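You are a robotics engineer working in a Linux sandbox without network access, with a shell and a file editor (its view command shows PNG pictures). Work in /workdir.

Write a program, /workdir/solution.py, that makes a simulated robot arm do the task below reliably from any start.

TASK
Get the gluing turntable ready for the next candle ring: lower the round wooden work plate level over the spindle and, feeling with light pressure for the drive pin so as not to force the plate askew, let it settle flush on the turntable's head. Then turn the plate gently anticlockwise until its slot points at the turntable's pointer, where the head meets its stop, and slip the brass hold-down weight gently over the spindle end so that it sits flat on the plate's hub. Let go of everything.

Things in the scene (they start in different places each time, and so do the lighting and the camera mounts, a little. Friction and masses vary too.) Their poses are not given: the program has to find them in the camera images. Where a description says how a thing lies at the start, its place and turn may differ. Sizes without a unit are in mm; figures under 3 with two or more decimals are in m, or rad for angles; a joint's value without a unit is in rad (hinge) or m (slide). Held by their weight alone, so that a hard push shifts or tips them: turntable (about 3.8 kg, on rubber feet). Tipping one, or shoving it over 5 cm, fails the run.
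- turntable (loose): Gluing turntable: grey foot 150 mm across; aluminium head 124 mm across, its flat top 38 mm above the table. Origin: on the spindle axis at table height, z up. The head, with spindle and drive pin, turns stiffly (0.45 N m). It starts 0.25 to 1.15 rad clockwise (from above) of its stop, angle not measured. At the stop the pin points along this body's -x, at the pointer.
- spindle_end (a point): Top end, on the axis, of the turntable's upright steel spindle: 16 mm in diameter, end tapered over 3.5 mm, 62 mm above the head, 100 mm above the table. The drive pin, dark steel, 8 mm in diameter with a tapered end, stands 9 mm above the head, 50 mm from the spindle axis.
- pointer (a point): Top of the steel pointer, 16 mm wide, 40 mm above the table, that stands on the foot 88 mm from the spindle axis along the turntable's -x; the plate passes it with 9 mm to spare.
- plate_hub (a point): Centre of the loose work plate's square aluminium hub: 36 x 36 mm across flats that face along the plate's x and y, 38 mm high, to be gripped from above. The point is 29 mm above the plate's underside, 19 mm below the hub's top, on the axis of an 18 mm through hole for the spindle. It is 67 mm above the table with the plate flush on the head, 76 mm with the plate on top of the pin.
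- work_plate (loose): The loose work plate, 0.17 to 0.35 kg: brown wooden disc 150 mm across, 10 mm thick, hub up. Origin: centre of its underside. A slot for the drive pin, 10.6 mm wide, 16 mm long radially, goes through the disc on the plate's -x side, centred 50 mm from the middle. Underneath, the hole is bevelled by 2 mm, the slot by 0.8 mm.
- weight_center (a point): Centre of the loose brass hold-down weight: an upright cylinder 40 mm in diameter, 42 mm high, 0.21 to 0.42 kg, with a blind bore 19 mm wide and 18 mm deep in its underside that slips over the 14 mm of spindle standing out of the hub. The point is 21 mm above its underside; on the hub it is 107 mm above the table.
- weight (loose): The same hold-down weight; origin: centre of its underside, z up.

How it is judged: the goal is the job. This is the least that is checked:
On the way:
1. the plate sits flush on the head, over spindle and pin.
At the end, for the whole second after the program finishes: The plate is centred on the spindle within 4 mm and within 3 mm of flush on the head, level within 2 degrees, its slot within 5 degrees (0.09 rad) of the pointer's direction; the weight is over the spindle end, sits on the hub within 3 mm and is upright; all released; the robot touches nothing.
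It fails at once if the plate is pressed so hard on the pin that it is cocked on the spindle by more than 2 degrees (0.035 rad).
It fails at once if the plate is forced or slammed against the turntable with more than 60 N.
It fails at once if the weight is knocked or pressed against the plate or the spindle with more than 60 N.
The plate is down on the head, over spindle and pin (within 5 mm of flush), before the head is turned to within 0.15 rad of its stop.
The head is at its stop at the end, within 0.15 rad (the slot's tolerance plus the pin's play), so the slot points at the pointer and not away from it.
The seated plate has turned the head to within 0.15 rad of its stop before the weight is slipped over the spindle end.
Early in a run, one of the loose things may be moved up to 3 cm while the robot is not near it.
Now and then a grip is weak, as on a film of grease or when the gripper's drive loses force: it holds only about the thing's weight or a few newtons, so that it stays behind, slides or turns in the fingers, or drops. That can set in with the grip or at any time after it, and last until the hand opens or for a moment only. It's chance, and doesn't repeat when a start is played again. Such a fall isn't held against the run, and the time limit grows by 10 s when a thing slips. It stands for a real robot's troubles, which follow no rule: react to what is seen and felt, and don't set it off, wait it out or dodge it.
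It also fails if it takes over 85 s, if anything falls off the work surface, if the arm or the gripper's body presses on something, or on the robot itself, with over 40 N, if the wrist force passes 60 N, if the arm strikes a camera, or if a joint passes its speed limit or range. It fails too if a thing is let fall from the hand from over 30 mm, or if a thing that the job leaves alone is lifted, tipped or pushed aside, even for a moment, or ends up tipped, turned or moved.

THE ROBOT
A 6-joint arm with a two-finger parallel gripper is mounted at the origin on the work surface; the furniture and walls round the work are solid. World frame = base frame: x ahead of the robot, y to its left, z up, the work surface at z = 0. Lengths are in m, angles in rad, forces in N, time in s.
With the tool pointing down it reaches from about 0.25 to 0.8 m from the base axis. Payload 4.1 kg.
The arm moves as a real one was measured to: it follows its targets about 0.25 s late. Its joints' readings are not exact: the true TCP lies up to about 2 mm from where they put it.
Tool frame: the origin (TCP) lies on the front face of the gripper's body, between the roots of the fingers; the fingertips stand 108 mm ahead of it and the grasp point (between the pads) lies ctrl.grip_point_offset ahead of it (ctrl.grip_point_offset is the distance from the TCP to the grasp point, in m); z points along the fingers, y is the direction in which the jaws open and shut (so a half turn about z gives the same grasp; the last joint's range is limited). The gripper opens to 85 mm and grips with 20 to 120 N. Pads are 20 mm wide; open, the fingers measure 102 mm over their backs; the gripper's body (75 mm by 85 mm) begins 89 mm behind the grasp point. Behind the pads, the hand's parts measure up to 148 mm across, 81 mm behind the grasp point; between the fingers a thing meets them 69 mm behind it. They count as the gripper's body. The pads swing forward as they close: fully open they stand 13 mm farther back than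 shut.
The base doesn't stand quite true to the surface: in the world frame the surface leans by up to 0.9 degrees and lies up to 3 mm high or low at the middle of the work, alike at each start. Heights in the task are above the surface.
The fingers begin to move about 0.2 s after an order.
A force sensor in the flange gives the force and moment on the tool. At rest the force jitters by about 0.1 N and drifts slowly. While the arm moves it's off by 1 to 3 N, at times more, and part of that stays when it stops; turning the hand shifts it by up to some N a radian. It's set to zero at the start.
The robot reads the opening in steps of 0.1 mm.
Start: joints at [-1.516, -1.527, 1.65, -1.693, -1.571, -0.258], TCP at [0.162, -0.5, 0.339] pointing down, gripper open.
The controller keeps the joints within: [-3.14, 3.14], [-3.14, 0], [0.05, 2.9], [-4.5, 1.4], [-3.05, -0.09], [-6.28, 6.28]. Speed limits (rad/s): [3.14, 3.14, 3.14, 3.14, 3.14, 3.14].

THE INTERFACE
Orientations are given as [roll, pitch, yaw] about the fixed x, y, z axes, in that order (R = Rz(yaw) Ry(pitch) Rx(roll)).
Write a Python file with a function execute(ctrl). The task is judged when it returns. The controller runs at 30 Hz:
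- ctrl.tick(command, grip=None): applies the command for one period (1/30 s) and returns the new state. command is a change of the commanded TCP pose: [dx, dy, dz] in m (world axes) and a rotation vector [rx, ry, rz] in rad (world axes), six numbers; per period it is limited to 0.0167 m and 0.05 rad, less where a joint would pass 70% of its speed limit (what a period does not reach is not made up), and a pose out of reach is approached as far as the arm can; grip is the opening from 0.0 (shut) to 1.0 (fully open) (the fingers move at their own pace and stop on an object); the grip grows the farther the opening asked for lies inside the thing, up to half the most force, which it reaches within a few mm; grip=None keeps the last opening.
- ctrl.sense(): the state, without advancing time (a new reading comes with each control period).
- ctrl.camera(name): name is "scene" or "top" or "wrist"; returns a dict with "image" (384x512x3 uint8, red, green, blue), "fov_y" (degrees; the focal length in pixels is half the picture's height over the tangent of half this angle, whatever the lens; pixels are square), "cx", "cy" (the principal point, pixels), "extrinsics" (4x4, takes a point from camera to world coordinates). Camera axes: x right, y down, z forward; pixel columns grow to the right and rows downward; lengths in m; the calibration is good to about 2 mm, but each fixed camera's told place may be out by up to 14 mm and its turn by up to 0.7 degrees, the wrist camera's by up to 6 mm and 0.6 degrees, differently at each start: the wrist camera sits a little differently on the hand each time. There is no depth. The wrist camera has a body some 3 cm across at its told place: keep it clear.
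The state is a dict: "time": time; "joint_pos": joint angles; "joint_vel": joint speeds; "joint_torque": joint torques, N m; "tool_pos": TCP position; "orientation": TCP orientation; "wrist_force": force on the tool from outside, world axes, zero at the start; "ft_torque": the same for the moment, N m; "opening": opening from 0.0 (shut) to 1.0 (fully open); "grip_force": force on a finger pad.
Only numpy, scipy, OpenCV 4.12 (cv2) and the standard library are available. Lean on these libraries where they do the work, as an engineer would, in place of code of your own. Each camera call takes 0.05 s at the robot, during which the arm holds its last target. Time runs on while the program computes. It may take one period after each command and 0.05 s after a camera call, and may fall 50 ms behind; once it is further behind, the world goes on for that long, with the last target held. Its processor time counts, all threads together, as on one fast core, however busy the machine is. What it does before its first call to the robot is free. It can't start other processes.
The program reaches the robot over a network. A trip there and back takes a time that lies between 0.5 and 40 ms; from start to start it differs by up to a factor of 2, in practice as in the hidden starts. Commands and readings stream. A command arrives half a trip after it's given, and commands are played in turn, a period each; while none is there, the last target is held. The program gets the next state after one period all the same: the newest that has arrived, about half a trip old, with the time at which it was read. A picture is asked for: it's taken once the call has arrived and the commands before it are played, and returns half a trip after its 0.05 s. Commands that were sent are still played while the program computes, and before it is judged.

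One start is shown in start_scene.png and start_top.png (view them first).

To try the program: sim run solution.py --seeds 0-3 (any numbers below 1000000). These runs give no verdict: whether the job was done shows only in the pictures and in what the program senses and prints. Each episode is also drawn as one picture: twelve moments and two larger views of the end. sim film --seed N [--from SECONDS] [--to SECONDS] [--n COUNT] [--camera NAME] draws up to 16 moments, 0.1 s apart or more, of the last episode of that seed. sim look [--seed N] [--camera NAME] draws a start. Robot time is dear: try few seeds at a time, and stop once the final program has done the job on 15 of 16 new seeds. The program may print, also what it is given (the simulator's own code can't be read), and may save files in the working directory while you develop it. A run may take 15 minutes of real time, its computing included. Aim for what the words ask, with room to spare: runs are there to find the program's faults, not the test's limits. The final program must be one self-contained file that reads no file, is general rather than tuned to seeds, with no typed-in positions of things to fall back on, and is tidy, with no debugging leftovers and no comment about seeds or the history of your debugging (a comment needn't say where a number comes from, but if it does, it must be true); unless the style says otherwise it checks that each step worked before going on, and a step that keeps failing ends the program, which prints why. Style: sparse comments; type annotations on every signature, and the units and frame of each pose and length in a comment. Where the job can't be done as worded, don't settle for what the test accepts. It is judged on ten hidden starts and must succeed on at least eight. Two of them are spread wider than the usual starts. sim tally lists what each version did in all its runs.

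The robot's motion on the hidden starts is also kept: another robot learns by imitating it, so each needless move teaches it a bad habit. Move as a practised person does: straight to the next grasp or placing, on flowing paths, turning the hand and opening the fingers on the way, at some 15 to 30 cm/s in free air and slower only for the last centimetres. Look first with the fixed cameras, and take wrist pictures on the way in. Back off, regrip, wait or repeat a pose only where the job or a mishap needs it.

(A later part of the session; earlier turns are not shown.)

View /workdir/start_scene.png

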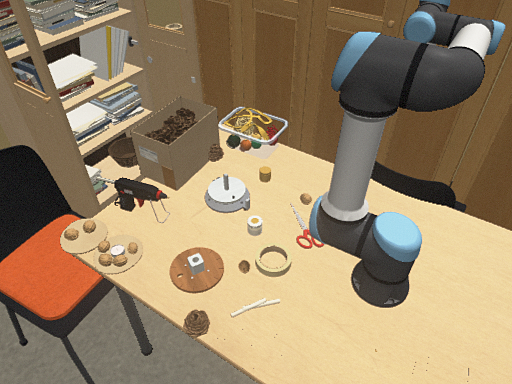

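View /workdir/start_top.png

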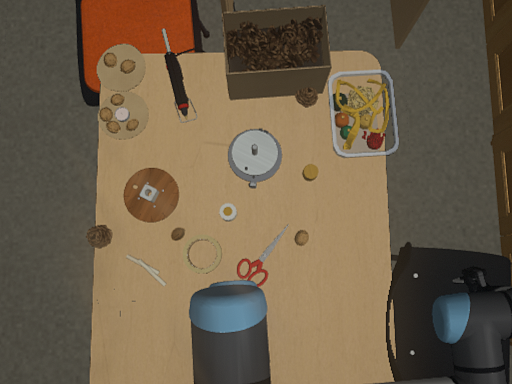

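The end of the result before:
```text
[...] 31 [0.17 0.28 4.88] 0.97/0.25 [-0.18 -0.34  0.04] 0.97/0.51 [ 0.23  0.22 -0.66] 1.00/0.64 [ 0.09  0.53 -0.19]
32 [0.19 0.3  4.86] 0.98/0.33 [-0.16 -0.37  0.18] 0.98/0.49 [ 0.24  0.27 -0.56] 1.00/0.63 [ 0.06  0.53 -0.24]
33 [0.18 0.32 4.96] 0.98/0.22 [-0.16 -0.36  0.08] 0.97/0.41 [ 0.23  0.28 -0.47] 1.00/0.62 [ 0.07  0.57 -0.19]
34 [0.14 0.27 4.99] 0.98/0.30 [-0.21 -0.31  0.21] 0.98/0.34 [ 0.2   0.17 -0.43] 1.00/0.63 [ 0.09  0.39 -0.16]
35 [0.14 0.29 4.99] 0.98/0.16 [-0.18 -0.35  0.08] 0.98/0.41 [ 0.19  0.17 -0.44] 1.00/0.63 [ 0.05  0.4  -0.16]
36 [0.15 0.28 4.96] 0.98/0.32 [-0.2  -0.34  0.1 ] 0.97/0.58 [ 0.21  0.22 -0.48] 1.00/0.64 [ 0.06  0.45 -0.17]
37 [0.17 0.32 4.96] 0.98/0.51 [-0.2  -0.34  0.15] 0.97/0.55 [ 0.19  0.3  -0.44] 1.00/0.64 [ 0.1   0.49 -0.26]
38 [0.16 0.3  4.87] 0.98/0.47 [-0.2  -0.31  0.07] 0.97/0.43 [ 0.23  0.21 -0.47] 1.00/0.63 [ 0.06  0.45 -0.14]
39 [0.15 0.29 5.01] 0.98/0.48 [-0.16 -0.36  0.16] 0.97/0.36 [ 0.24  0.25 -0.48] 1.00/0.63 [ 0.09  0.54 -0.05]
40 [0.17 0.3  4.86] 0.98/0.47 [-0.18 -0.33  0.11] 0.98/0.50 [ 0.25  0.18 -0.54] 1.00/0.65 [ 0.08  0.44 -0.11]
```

```bash
cd /workdir; cat > probe.py <<'E'
import pickle, numpy as np
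from scipy.spatial.transform import Rotation as Ro
def execute(ctrl):
    log=[];pics=[]
    s=ctrl.sense(); p=s['tool_pos'].copy(); R=Ro.from_euler('xyz',s['orientation'])
    st=dict(p=p,R=R)
    def cam(n):
        c=ctrl.camera(n); c['name']=n; c['s']=ctrl.sense(); c['i']=len(log); pics.append(c); return c
    def tick(p,R,g=None):
        s=ctrl.tick(np.r_[p-st['p'],(R*st['R'].inv()).as_rotvec()],g); st['p']=p;st['R']=R
        log.append(dict(s,cp=p,cR=R.as_rotvec())); return s
    def move(p,yaw,T,g=None,every=0):
        p0,R0=st['p'],st['R'];R1=Ro.from_euler('xyz',[np.pi,0,yaw]);w=(R1*R0.inv()).as_rotvec();n=int(T*30)
        for i in range(1,n+1):
            u=(1-np.cos(np.pi*i/n))/2
            tick(p0+(np.array(p)-p0)*u,Ro.from_rotvec(w*u)*R0,g)
            if every and i%every==0: cam('wrist')
    def hold(n,g=None):
        for i in range(n): tick(st['p'],st['R'],g)
    c=cam('top');cam('scene');cam('wrist')
    def bp(u,v,z):
        E=c['extrinsics'];f=192/np.tan(np.radians(c['fov_y'])/2);d=E[:3,:3]@[(u/2-c['cx'])/f,(v/2-c['cy'])/f,1];return E[:3,3]+d*(z-E[2,3])/d[2]
    w,t,pl=bp(666,444,.04),bp(561,299,.04),bp(395,341,.01);print(w,t,pl)
    move([w[0]-.03,w[1],.27],-.6,1.8,every=18)
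    move([t[0]-.03,t[1],.25],0,1.5,every=11);hold(12);cam('wrist')
    move([t[0],t[1],.25],1.5,1.7,every=25);hold(12);cam('wrist')
    move([pl[0],pl[1],.25],0.3,1.8,every=13);hold(12);cam('wrist')
    move([pl[0],pl[1],.17],0.3,.8);hold(12);cam('wrist');cam('top');cam('scene')
    for u,v in ((280,440),(455,262),(570,410),(720,560)):
        q=bp(u,v,0)
        move([st['p'][0],st['p'][1],.22],0,.7,0.)
        move([q[0],q[1],.22],0,1.2,0.)
        move([q[0],q[1],.122],0,.8);hold(12)
        f0=log[-1]['wrist_force'][2]
        for i in range(200):
            s=tick(st['p']-[0,0,.0002],st['R'])
            if s['wrist_force'][2]-f0>3:break
        print(q,s['tool_pos'],st['p'],s['wrist_force'])
        move(st['p']+[0,0,.001],0,.1);hold(10);cam('wrist')
    move([w[0]-.03,w[1],.22],0,.9,1.);hold(12);cam('wrist')
    pickle.dump((log,pics),open('d/probe.pkl','wb'))
E
sim run probe.py --seeds 0-0; python3 -c "
import pickle,cv2,numpy as np
log,pics=pickle.load(open('d/probe.pkl','rb'))
im=[p['image'][...,::-1] for p in pics];im+=[im[0]*0]*(-len(im)%4)
cv2.imwrite('m.png',np.vstack([np.hstack(im[i:i+4]) for i in range(0,len(im),4)]))
"
```

View /workdir/m.png

```text
seed 0: ran (39.13 s)
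  peaks (forces smoothed over 0.04 s; joint_speed as a share of its limit): {'wrist_N': 37.97, 'joint_speed': 0.4}
  printed:
    [ 0.38459578 -0.22527725  0.04      ] [ 0.58037278 -0.08953352  0.04      ] [0.52968334 0.13582087 0.01      ]
    [0.39569152 0.29031195 0.        ] [0.39575513 0.29031236 0.10676617] [0.39569152 0.29031195 0.1052    ] [-8.52573434 -3.15113993  6.78516293]
    [0.64354819 0.05525293 0.        ] [0.64357305 0.05524184 0.10458965] [0.64354819 0.05525293 0.103     ] [-8.71935803 -2.30153084  5.18223916]
    [ 0.43547398 -0.10214495  0.        ] [ 0.43548284 -0.10216564  0.10616164] [ 0.43547398 -0.10214495  0.1046    ] [-10.84162789  -0.28357271  11.94681592]
    [ 0.2339469  -0.29889951  0.        ] [ 0.23395386 -0.2989151   0.10792434] [ 0.2339469  -0.29889951  0.1064    ] [-7.85576231  0.0969353  10.70725553]
seed 0 drawn, picture: /workdir/pics/film_2_0.png
1 run
```

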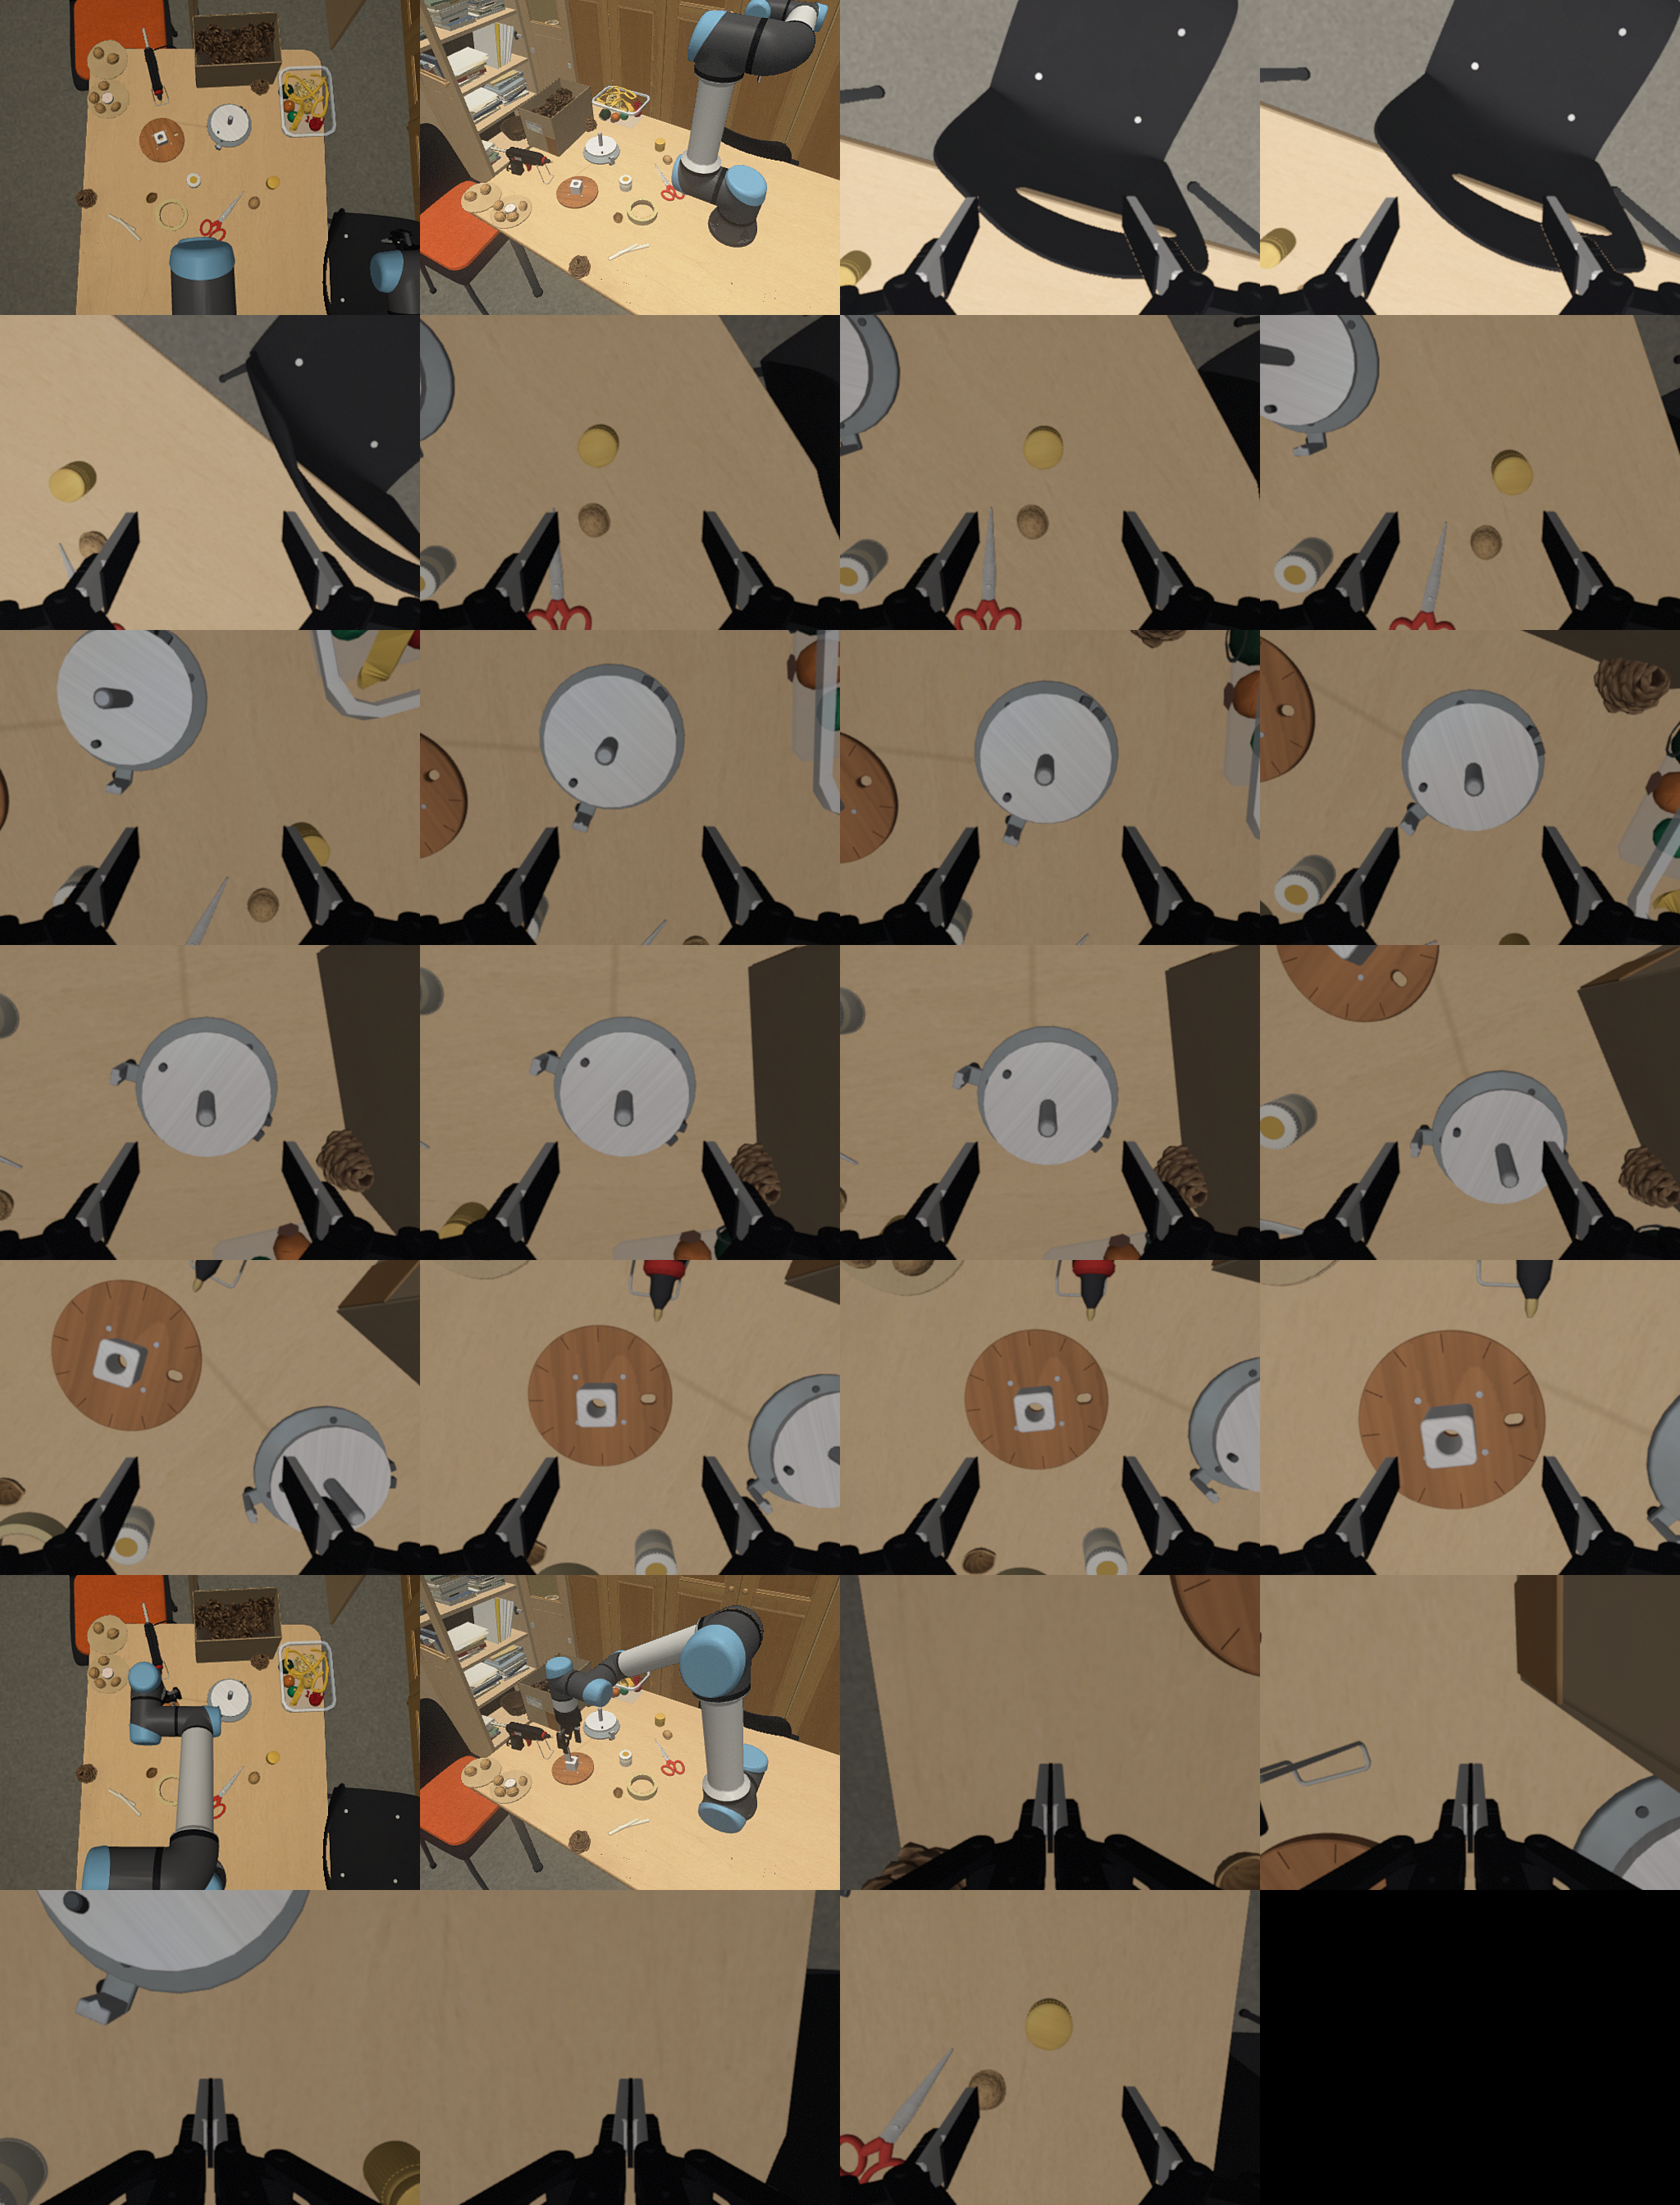

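```bash
cd /workdir; python3 -c "import matplotlib" ; cat > plot.py <<'E'
import numpy as np,cv2
def plot(t,rows,fn='m.png',W=1800,H=230):
    out=[]
    for name,Y in rows:
        Y=np.array(Y,float).reshape(len(t),-1);im=np.full((H,W,3),255,'u1');lo,hi=np.nanmin(Y),np.nanmax(Y)+1e-9
        X=60+(t-t[0])/(t[-1]-t[0])*(W-70)
        for v in np.linspace(lo,hi,5):
            y=int(H-20-(v-lo)/(hi-lo)*(H-30));cv2.line(im,(60,y),(W,y),(220,)*3);cv2.putText(im,'%.4g'%v,(0,y+4),0,.4,(0,0,0))
        for s in np.arange(np.ceil(t[0]),t[-1],1):
            x=int(np.interp(s,t,X));cv2.line(im,(x,0),(x,H),(220,)*3);cv2.putText(im,'%d'%s,(x,H-4),0,.4,(0,0,0))
        for k in range(Y.shape[1]):
            cv2.polylines(im,[np.c_[X,H-20-(Y[:,k]-lo)/(hi-lo)*(H-30)].astype('i4')],0,[(0,0,220),(0,160,0),(220,0,0),(0,0,0)][k],1,16)
        cv2.putText(im,name,(70,14),0,.5,(0,0,0));out.append(im)
    cv2.imwrite(fn,np.vstack(out))
E
cat > t2.py <<'E'
import pickle,numpy as np
from plot import plot
from scipy.spatial.transform import Rotation as Ro
np.set_printoptions(precision=4,suppress=True,linewidth=160)
log,pics=pickle.load(open('d/probe.pkl','rb'))
g=lambda k:np.array([l[k] for l in log])
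t=g('time');plot(t,[('pos',g('tool_pos')),('yaw',g('orientation')[:,2]),('F',g('wrist_force')),('M',g('ft_torque')),('open',g('opening')),('gf',g('grip_force'))])
F=g('wrist_force');i=F[:,2].argmax()
for k in range(i-14,i+14):print('%.3f'%t[k],(g('cp')[k,2]*1e3).round(2),(g('tool_pos')[k,2]*1e3).round(2),F[k])
for c in pics:
  if c['name']=='wrist':
    s=c['s'];T=np.eye(4);T[:3,:3]=Ro.from_euler('xyz',s['orientation']).as_matrix();T[:3,3]=s['tool_pos'];M=np.linalg.inv(T)@c['extrinsics']
    print('%.3f %.3f'%(log[c['i']-1]['time'],s['time']),M[:3,3],Ro.from_matrix(M[:3,:3]).as_euler('xyz',degrees=True))
# lag fit
cp=g('cp');tp=g('tool_pos')
a,b=400,len(log)
A=np.stack([cp[a-k:b-k].ravel() for k in range(16)],1);print(np.linalg.lstsq(A,tp[a:b].ravel(),rcond=None)[0])
E
python3 t2.py
```

View /workdir/m.png

```text
35.633 108.4 109.92 [-6.2546 -3.0575  0.028 ]
35.667 108.2 109.73 [-6.2287 -3.0132  0.2689]
35.700 108.0 109.52 [-6.5409 -3.0107  0.161 ]
35.733 107.8 109.33 [-6.4012 -2.8572  0.5093]
35.767 107.6 109.11 [-6.4149 -3.1515  0.1142]
35.800 107.4 108.91 [-6.5185 -2.9832  0.1311]
35.833 107.2 108.71 [-6.8086 -2.6917  0.2741]
35.867 107.0 108.5 [-6.7333 -2.748   0.3446]
35.900 106.8 108.31 [-6.8056 -3.0851  0.7112]
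35.933 106.6 108.1 [-6.9536 -2.9826  0.4618]
35.967 106.4 107.92 [-7.8558  0.0969 10.7073]
36.000 106.65 107.9 [-9.4502  4.2948 20.3979]
36.033 107.15 107.84 [-10.9568   8.0577  28.9431]
36.067 107.4 107.85 [-11.7072  10.9973  35.0604]
36.100 107.4 107.8 [-12.5054  11.9551  37.5365]
36.133 107.4 107.82 [-12.4755  11.6955  36.3671]
36.167 107.4 107.82 [-11.9652  10.9361  34.3608]
36.200 107.4 107.85 [-11.7564   9.9535  32.2719]
36.233 107.4 107.87 [-11.5414   9.5031  30.2405]
36.267 107.4 107.84 [-11.3074   8.8376  29.0267]
36.300 107.4 107.9 [-10.9949   8.454   27.6387]
36.333 107.4 107.88 [-10.7854   7.9825  26.71  ]
36.367 107.4 107.88 [-10.6165   7.6159  25.9312]
36.400 107.4 107.85 [-10.41     7.3349  25.2519]
36.500 107.78 107.9 [-10.2967   6.9459  24.2827]
36.533 108.92 107.89 [-10.0295   6.7419  23.8365]
36.567 110.8 107.91 [-10.4129   6.0459  22.2973]
36.600 113.39 107.95 [-10.4411   3.3215  15.4348]
37.767 0.183 [ 0.0805  0.0039 -0.08  ] [-15.5517   0.0251  89.9688]
0.783 0.850 [ 0.0859  0.0146 -0.0821] [-15.5575   0.0248  91.1492]
1.450 1.508 [ 0.0838  0.0196 -0.0829] [-15.5524   0.0263  91.5275]
2.108 2.175 [ 0.0807  0.0106 -0.0813] [-15.5482   0.0296  90.6151]
2.542 2.608 [ 0.0785  0.0098 -0.0805] [-15.5561   0.025   90.7256]
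2.975 3.042 [ 0.0739  0.0165 -0.081 ] [-15.5548   0.0291  91.7097]
3.408 3.467 [ 0.0729  0.0138 -0.0809] [-15.5533   0.0255  91.5249]
3.833 3.900 [ 0.0756  0.009  -0.0805] [-15.5575   0.0278  90.8531]
4.333 4.400 [ 0.0804  0.0041 -0.08  ] [-15.5524   0.0242  89.9956]
5.233 5.300 [ 0.0788  0.009  -0.08  ] [-15.5554   0.0281  94.0548]
6.133 6.192 [ 0.0803  0.0057 -0.08  ] [-15.5576   0.028   91.6463]
6.625 6.692 [ 0.0805  0.004  -0.08  ] [-15.5549   0.0229  90.0359]
7.125 7.192 [ 0.0763  0.0036 -0.08  ] [-15.5566   0.0293  88.6143]
7.625 7.692 [ 0.0726  0.006  -0.08  ] [-15.5587   0.0267  86.9328]
8.125 8.183 [ 0.0766  0.0082 -0.08  ] [-15.5517   0.0314  87.3113]
8.617 8.683 [ 0.0799  0.0068 -0.08  ] [-15.5542   0.0264  88.4932]
9.150 9.217 [ 0.0805  0.004  -0.08  ] [-15.5537   0.0247  89.9172]
10.417 10.483 [ 0.0805  0.0039 -0.0804] [-15.5546   0.0276  89.9664]
16.942 17.008 [ 0.0805  0.0039 -0.08  ] [-15.5555   0.0286  89.9679]
23.708 23.775 [ 0.0805  0.0039 -0.08  ] [-15.5501   0.0278  89.9665]
30.208 30.267 [ 0.0805  0.0039 -0.08  ] [-15.5531   0.0271  89.967 ]
36.400 36.467 [ 0.0805  0.0039 -0.08  ] [-15.5529   0.0315  89.9702]
37.767 37.833 [ 0.0801  0.0042 -0.0796] [-15.5504   0.0295  89.9635]
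[ 0.1584 -0.3519  0.3868 -0.2486  0.3257  0.2331 -0.1475  0.4678 -0.4323  0.8145 -1.0954  1.778  -2.3172  3.1104 -2.995   1.314 ]
Traceback (most recent call last):
  File "<string>", line 1, in <module>
    import matplotlib
ModuleNotFoundError: No module named 'matplotlib'
```

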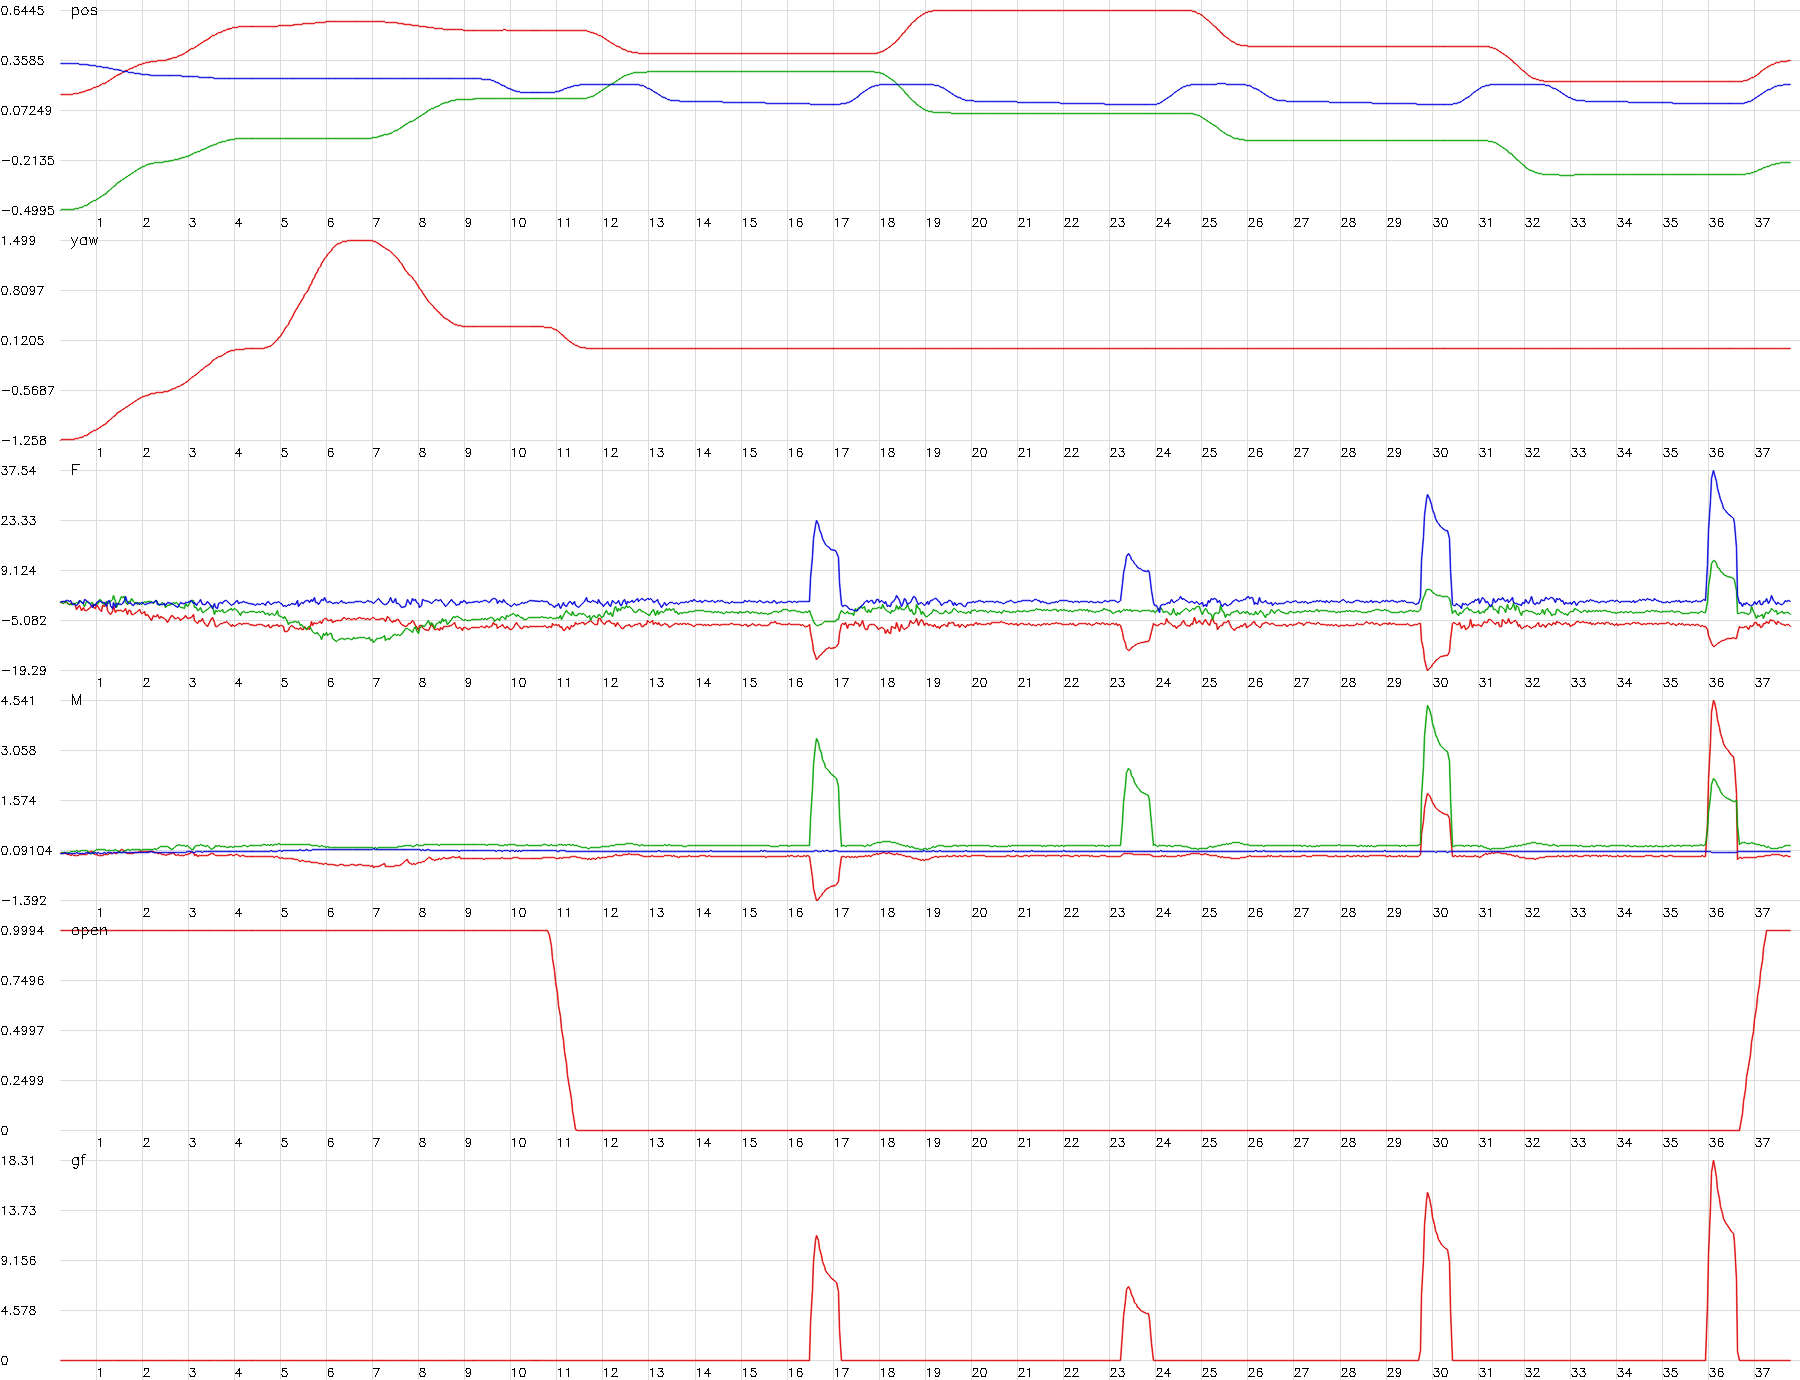

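```bash
cd /workdir; python3 -c "
import pickle,cv2,numpy as np
log,pics=pickle.load(open('d/probe.pkl','rb'))
def c(i,x,y,s=250):return cv2.resize(pics[i]['image'][y:y+s,x:x+s,::-1],(750,750),interpolation=cv2.INTER_CUBIC)
cv2.imwrite('m.png',np.vstack([np.hstack([c(10,130,40),c(13,120,50)]),np.hstack([c(19,110,70),c(24,60,0,200)])]))
"
```

View /workdir/m.png

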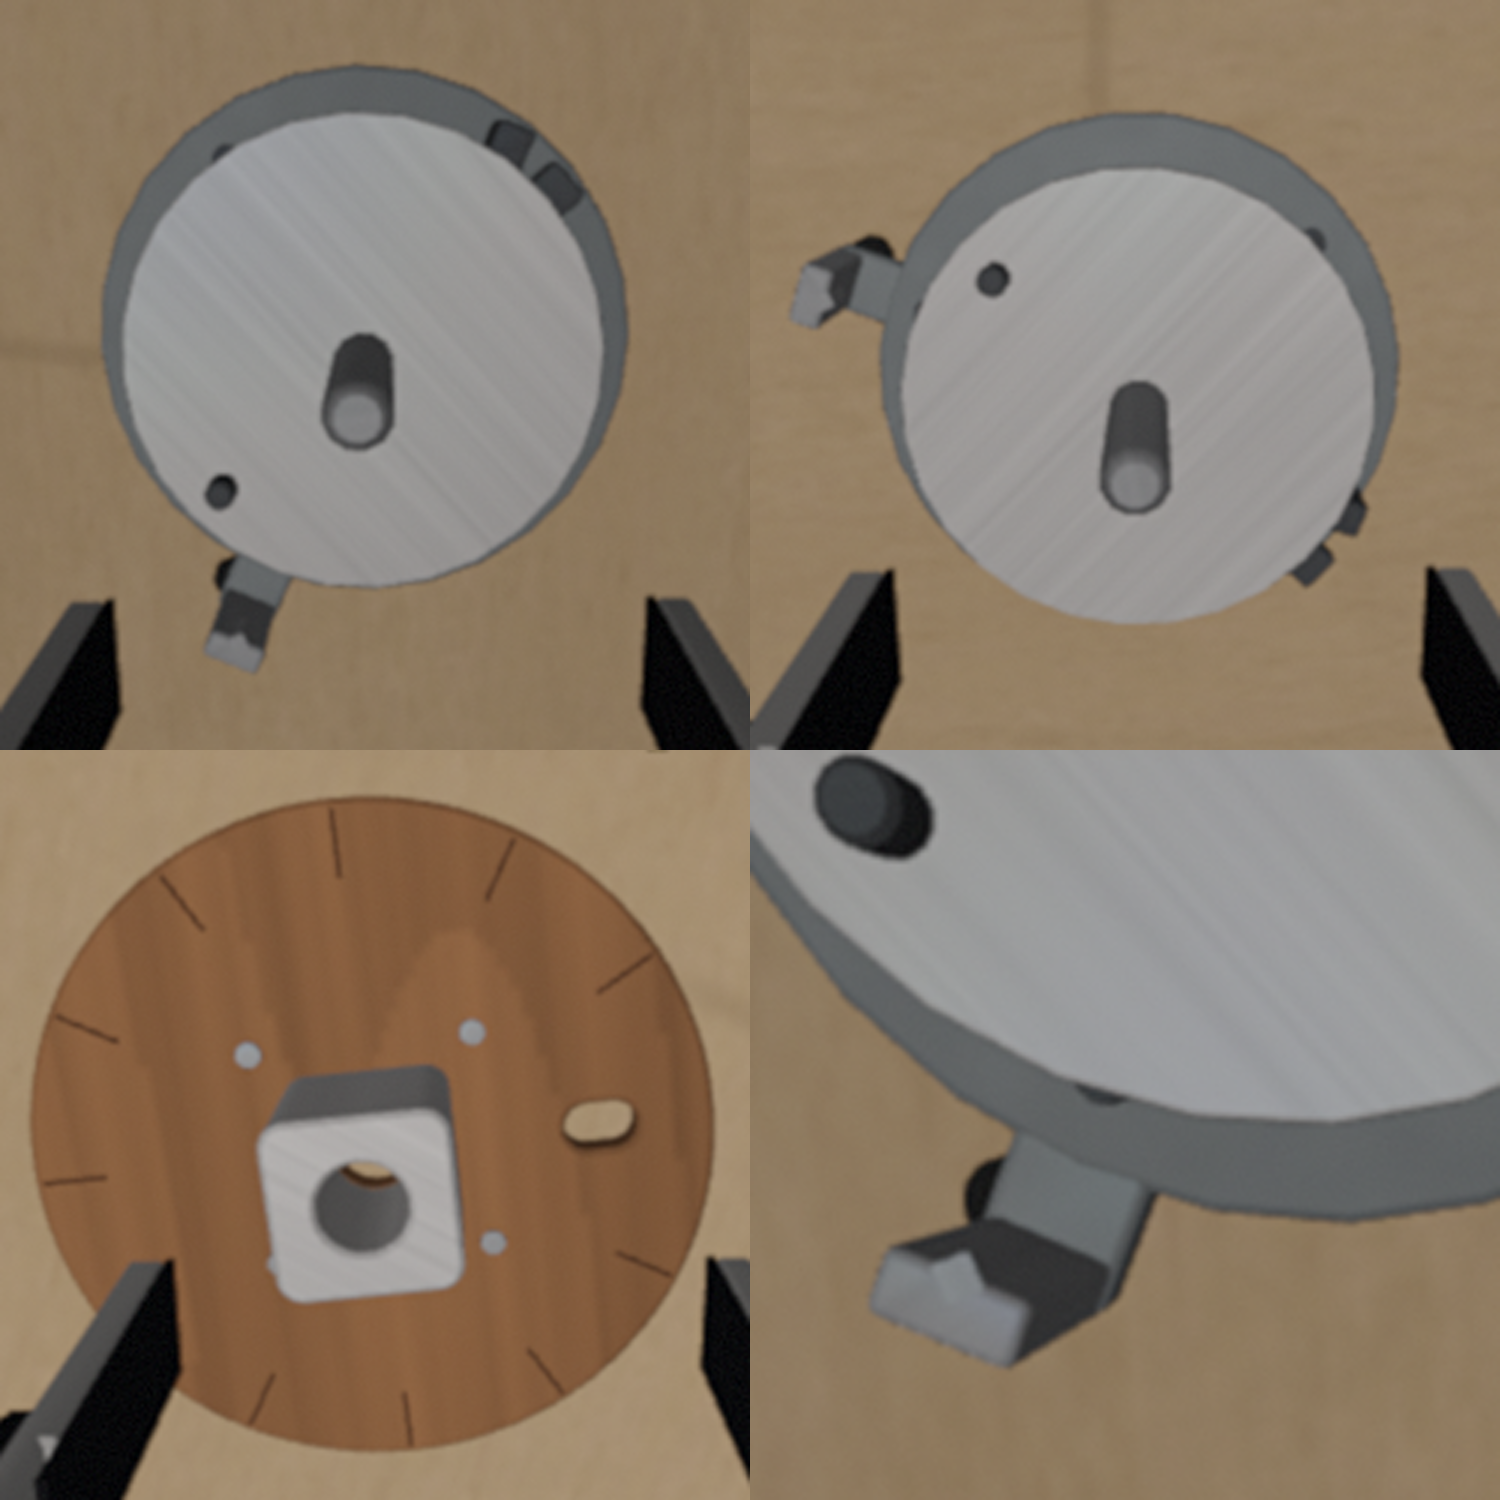

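```bash
cd /workdir; cat > t3.py <<'E'
import pickle,numpy as np,cv2
from scipy.spatial.transform import Rotation as Ro
from scipy.optimize import least_squares
np.set_printoptions(precision=2,suppress=True,linewidth=160)
log,pics=pickle.load(open('d/probe.pkl','rb'))
for i in (0,1,6,10,19,26):
    L=np.log(pics[i]['image'][100:300,150:350].astype(float)+4);print(i,np.median((L[...,0]-L[...,1])),np.median(L[...,1]-L[...,2]),np.median(L[...,1]))
def proj(c,P,m):
    E=c['extrinsics'];q=((P-E[:3,3])@E[:3,:3]-m[:3])@Ro.from_rotvec(m[3:6]).as_matrix();f=192/np.tan(np.radians(c['fov_y'])/2)
    u=q[:,:2]/q[:,2:];u=u*(1+m[7]+m[6]*(u**2).sum(1,keepdims=True))
    return u*f+[c['cx'],c['cy']]
def W(p,x,t):return (P0:=p@Ro.from_euler('z',x[3]).as_matrix().T)@Ro.from_rotvec([t[0],t[1],0]).as_matrix().T+x[:3]
def circ(r,z,n):
    a=np.arange(n)*2*np.pi/n;N=np.c_[np.cos(a),np.sin(a),0*a];return N*r+[0,0,z],N
def sq():
    P=[];N=[]
    for k in range(4):
        n=np.array([np.cos(k*np.pi/2),np.sin(k*np.pi/2),0]);t=np.array([-n[1],n[0],0])
        for s in np.linspace(-.012,.012,7):P.append(n*.018+t*s+[0,0,.048]);N.append(n)
    return np.array(P),np.array(N)
def edges(c,p,n,x,t,m,ch,sg,k):
    uv=proj(c,W(p,x,t),m);tg=proj(c,W(p+np.cross([0,0,1],n)*1e-3,x,t),m)-uv
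    nn=np.c_[-tg[:,1],tg[:,0]];nn/=np.linalg.norm(nn,axis=1)[:,None]
    s=np.arange(-k-1,k+1.1,.5);g=(uv[:,None]+s[None,:,None]*nn[:,None]).astype('f4')
    v=cv2.remap(cv2.GaussianBlur(c['image'][...,ch].astype('f4'),(0,0),.7),g,None,cv2.INTER_LINEAR,borderValue=np.nan)
    d=sg*(v[:,2:]-v[:,:-2]);ok=np.isfinite(d).all(1)&(v.min(1)>25);d=np.nan_to_num(d);j=d[:,1:-1].argmax(1)+1;r=np.arange(len(j))
    a,b,cc=d[r,j-1],d[r,j],d[r,j+1];o=s[j+1]+.25*(a-cc)/(a-2*b+cc-1e-6);ok&=(b>7)&(abs(o)<k)
    return p[ok],nn[ok],((uv*nn).sum(1)+o)[ok]
m=np.zeros(8);X=np.array([[.58,-.085,0,0],[.53,.138,0,.39]]);t=np.zeros(2)
S={0:[8,9,10,11,12,13,14,15,16],1:[16,17,18,19]}
def run(free,S,ks):
  global m,X,t
  for k in ks:
    ob=[]
    for o in S:
      for i in S[o]:
        c=pics[i]
        if o==0: ob.append((o,i,'head',*edges(c,*circ(.0618,.038,72),X[o],t,m,2,-1,k)))
        else:
            p,n=circ(.075,.01,72);cam=Ro.from_euler('z',-X[o][3]).apply(c['extrinsics'][:3,3]-X[o][:3]);p[((cam-p)*n).sum(1)>0,2]=0
            ob.append((o,i,'rim',*edges(c,p,n,X[o],t,m,1,1,k)))
            if k<6:
              ob.append((o,i,'sq',*edges(c,*sq(),X[o],t,m,2,-1,k)));ob.append((o,i,'hole',*edges(c,*circ(.009,.048,16),X[o],t,m,2,1,k)))
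    def res(v,raw=0):
        mm,XX,tt=v[:8],v[8:16].reshape(2,4),v[16:]
        r=[(proj(pics[i],W(p,XX[o],tt),mm)*n).sum(1)-d for o,i,_,p,n,d in ob]
        if raw:return r
        return np.r_[np.concatenate(r),mm/([.005]*3+[.01]*3+free)*.5,tt/.02*.5,XX[0,3]]
    v=least_squares(res,np.r_[m,X.ravel(),t],loss='cauchy',f_scale=.5,x_scale=.001).x;m,X,t=v[:8],v[8:16].reshape(2,4),v[16:]
  print('mount',m[:3]*1e3,np.degrees(m[3:6]),m[6:]*100,'\n',X*1e3,'tilt',t*1e3)
  for (o,i,nm,p,n,d),r in zip(ob,res(v,1)):
    if len(r)>4:
      g=abs(r)<1.5;print(i,nm,len(r),'med %.2f mad %.2f'%(np.median(r),np.median(abs(r))),'shift px',np.linalg.lstsq(np.c_[n,np.ones(len(r))][g],r[g],rcond=None)[0])
run([1e-5,1e-5],S,[14,10,5,3,3])
run([.1,1e-5],S,[3,3])
run([.1,.01],S,[3,3])
E
python3 t3.py
```

```text
0 0.20430046351273035 0.3633194866574012 5.0106352940962555
1 0.14018397234555025 0.30257068494553163 5.303304908059076
6 0.1519160420258423 0.24469188752041227 4.852030263919617
10 0.019418085857101808 0.013158084577510998 4.836281906951478
19 0.3477241134186473 0.3899609215721993 4.574710978503383
26 0.1519160420258423 0.24469188752041227 4.859812404361672
mount [-2.29 -2.77 -0.53] [0.18 0.38 0.85] [ 0. -0.] 
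 [[573.91 -85.07  -1.61 -63.36]
 [531.07 152.07  -2.94 387.77]] tilt [-3.36  8.59]
8 head 60 med 0.07 mad 0.16 shift px [0.08 0.03 0.03]
9 head 72 med 0.03 mad 0.14 shift px [-0.01 -0.05  0.02]
10 head 72 med -0.02 mad 0.14 shift px [-0.05  0.03 -0.05]
11 head 72 med -0.01 mad 0.14 shift px [ 0.01 -0.05 -0.03]
12 head 72 med 0.04 mad 0.14 shift px [ 0.   -0.03  0.02]
13 head 72 med 0.04 mad 0.18 shift px [-0.08 -0.03  0.02]
14 head 72 med 0.02 mad 0.13 shift px [-0.02 -0.04 -0.  ]
15 head 65 med 0.05 mad 0.15 shift px [0.09 0.05 0.04]
16 head 61 med -0.10 mad 0.18 shift px [ 0.06  0.09 -0.07]
16 rim 72 med 0.02 mad 0.11 shift px [0.07 0.1  0.03]
16 sq 28 med 0.03 mad 0.21 shift px [0.26 0.07 0.07]
16 hole 16 med -0.20 mad 0.30 shift px [ 0.12  0.28 -0.18]
17 rim 72 med 0.05 mad 0.10 shift px [-0.09 -0.03  0.04]
17 sq 28 med 0.00 mad 0.11 shift px [-0.04 -0.13  0.02]
17 hole 16 med -0.14 mad 0.14 shift px [-0.03  0.1  -0.19]
18 rim 72 med 0.02 mad 0.09 shift px [-0.08 -0.05  0.02]
18 sq 27 med 0.03 mad 0.08 shift px [-0.15 -0.14 -0.  ]
18 hole 16 med -0.18 mad 0.18 shift px [-0.12  0.06 -0.17]
19 rim 68 med 0.01 mad 0.06 shift px [0.03 0.02 0.01]
19 sq 28 med -0.07 mad 0.07 shift px [ 0.03  0.   -0.13]
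19 hole 15 med -0.01 mad 0.13 shift px [-0.    0.25 -0.1 ]
mount [-2.25 -2.76 -0.51] [0.19 0.37 0.85] [ 0.11 -0.  ] 
 [[573.92 -85.08  -1.73 -63.42]
 [531.09 152.07  -2.99 388.8 ]] tilt [-3.39  8.59]
8 head 60 med 0.10 mad 0.17 shift px [0.08 0.   0.07]
9 head 72 med 0.04 mad 0.14 shift px [-0.02 -0.04  0.01]
10 head 72 med -0.07 mad 0.13 shift px [-0.05  0.03 -0.05]
11 head 72 med 0.03 mad 0.16 shift px [ 0.01 -0.05 -0.04]
12 head 72 med 0.02 mad 0.16 shift px [ 0.01 -0.03  0.02]
13 head 72 med 0.02 mad 0.16 shift px [-0.08 -0.03  0.01]
14 head 72 med 0.02 mad 0.13 shift px [-0.05 -0.04 -0.01]
15 head 65 med 0.08 mad 0.16 shift px [0.09 0.05 0.04]
16 head 60 med -0.08 mad 0.15 shift px [ 0.05  0.04 -0.06]
16 rim 72 med 0.03 mad 0.12 shift px [0.07 0.09 0.04]
16 sq 28 med 0.06 mad 0.17 shift px [0.26 0.06 0.09]
16 hole 16 med -0.21 mad 0.30 shift px [ 0.12  0.27 -0.17]
17 rim 72 med 0.03 mad 0.10 shift px [-0.09 -0.03  0.05]
17 sq 28 med 0.03 mad 0.11 shift px [-0.02 -0.12  0.02]
17 hole 16 med -0.13 mad 0.13 shift px [-0.04  0.11 -0.2 ]
18 rim 72 med 0.01 mad 0.08 shift px [-0.09 -0.03  0.03]
18 sq 27 med -0.02 mad 0.09 shift px [-0.11 -0.16 -0.03]
18 hole 16 med -0.18 mad 0.18 shift px [-0.14  0.07 -0.19]
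19 rim 68 med -0.02 mad 0.07 shift px [ 0.03  0.02 -0.  ]
19 sq 28 med -0.09 mad 0.09 shift px [-0.    0.01 -0.14]
19 hole 16 med -0.04 mad 0.15 shift px [-0.    0.21 -0.11]
mount [-2.28 -2.62 -0.51] [0.19 0.37 0.85] [ 0.13 -0.16] 
 [[573.91 -85.08  -1.25 -62.41]
 [531.08 152.08  -2.53 389.27]] tilt [-3.41  8.7 ]
8 head 60 med 0.11 mad 0.16 shift px [0.06 0.01 0.08]
9 head 72 med 0.04 mad 0.15 shift px [-0.   -0.05  0.01]
10 head 72 med -0.07 mad 0.15 shift px [-0.04  0.02 -0.05]
11 head 72 med 0.00 mad 0.15 shift px [ 0.01 -0.04 -0.03]
12 head 72 med 0.01 mad 0.15 shift px [ 0.   -0.03  0.02]
13 head 72 med 0.00 mad 0.17 shift px [-0.08 -0.04  0.01]
14 head 72 med -0.01 mad 0.14 shift px [-0.03 -0.04 -0.02]
15 head 65 med 0.05 mad 0.17 shift px [0.09 0.06 0.04]
16 head 60 med -0.10 mad 0.16 shift px [ 0.05  0.05 -0.07]
16 rim 72 med 0.01 mad 0.10 shift px [0.07 0.1  0.04]
16 sq 28 med 0.06 mad 0.18 shift px [0.28 0.04 0.09]
16 hole 16 med -0.14 mad 0.31 shift px [ 0.14  0.28 -0.16]
17 rim 72 med 0.02 mad 0.08 shift px [-0.09 -0.02  0.02]
17 sq 28 med 0.01 mad 0.14 shift px [-0.01 -0.14  0.  ]
17 hole 16 med -0.16 mad 0.16 shift px [-0.04  0.07 -0.21]
18 rim 72 med -0.01 mad 0.09 shift px [-0.09 -0.03  0.  ]
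18 sq 27 med 0.02 mad 0.09 shift px [-0.12 -0.14 -0.02]
18 hole 16 med -0.20 mad 0.20 shift px [-0.12  0.09 -0.18]
19 rim 68 med 0.03 mad 0.08 shift px [0.02 0.02 0.03]
19 sq 28 med -0.08 mad 0.09 shift px [ 0.01 -0.   -0.12]
19 hole 16 med -0.03 mad 0.06 shift px [-0.01  0.2  -0.09]
```

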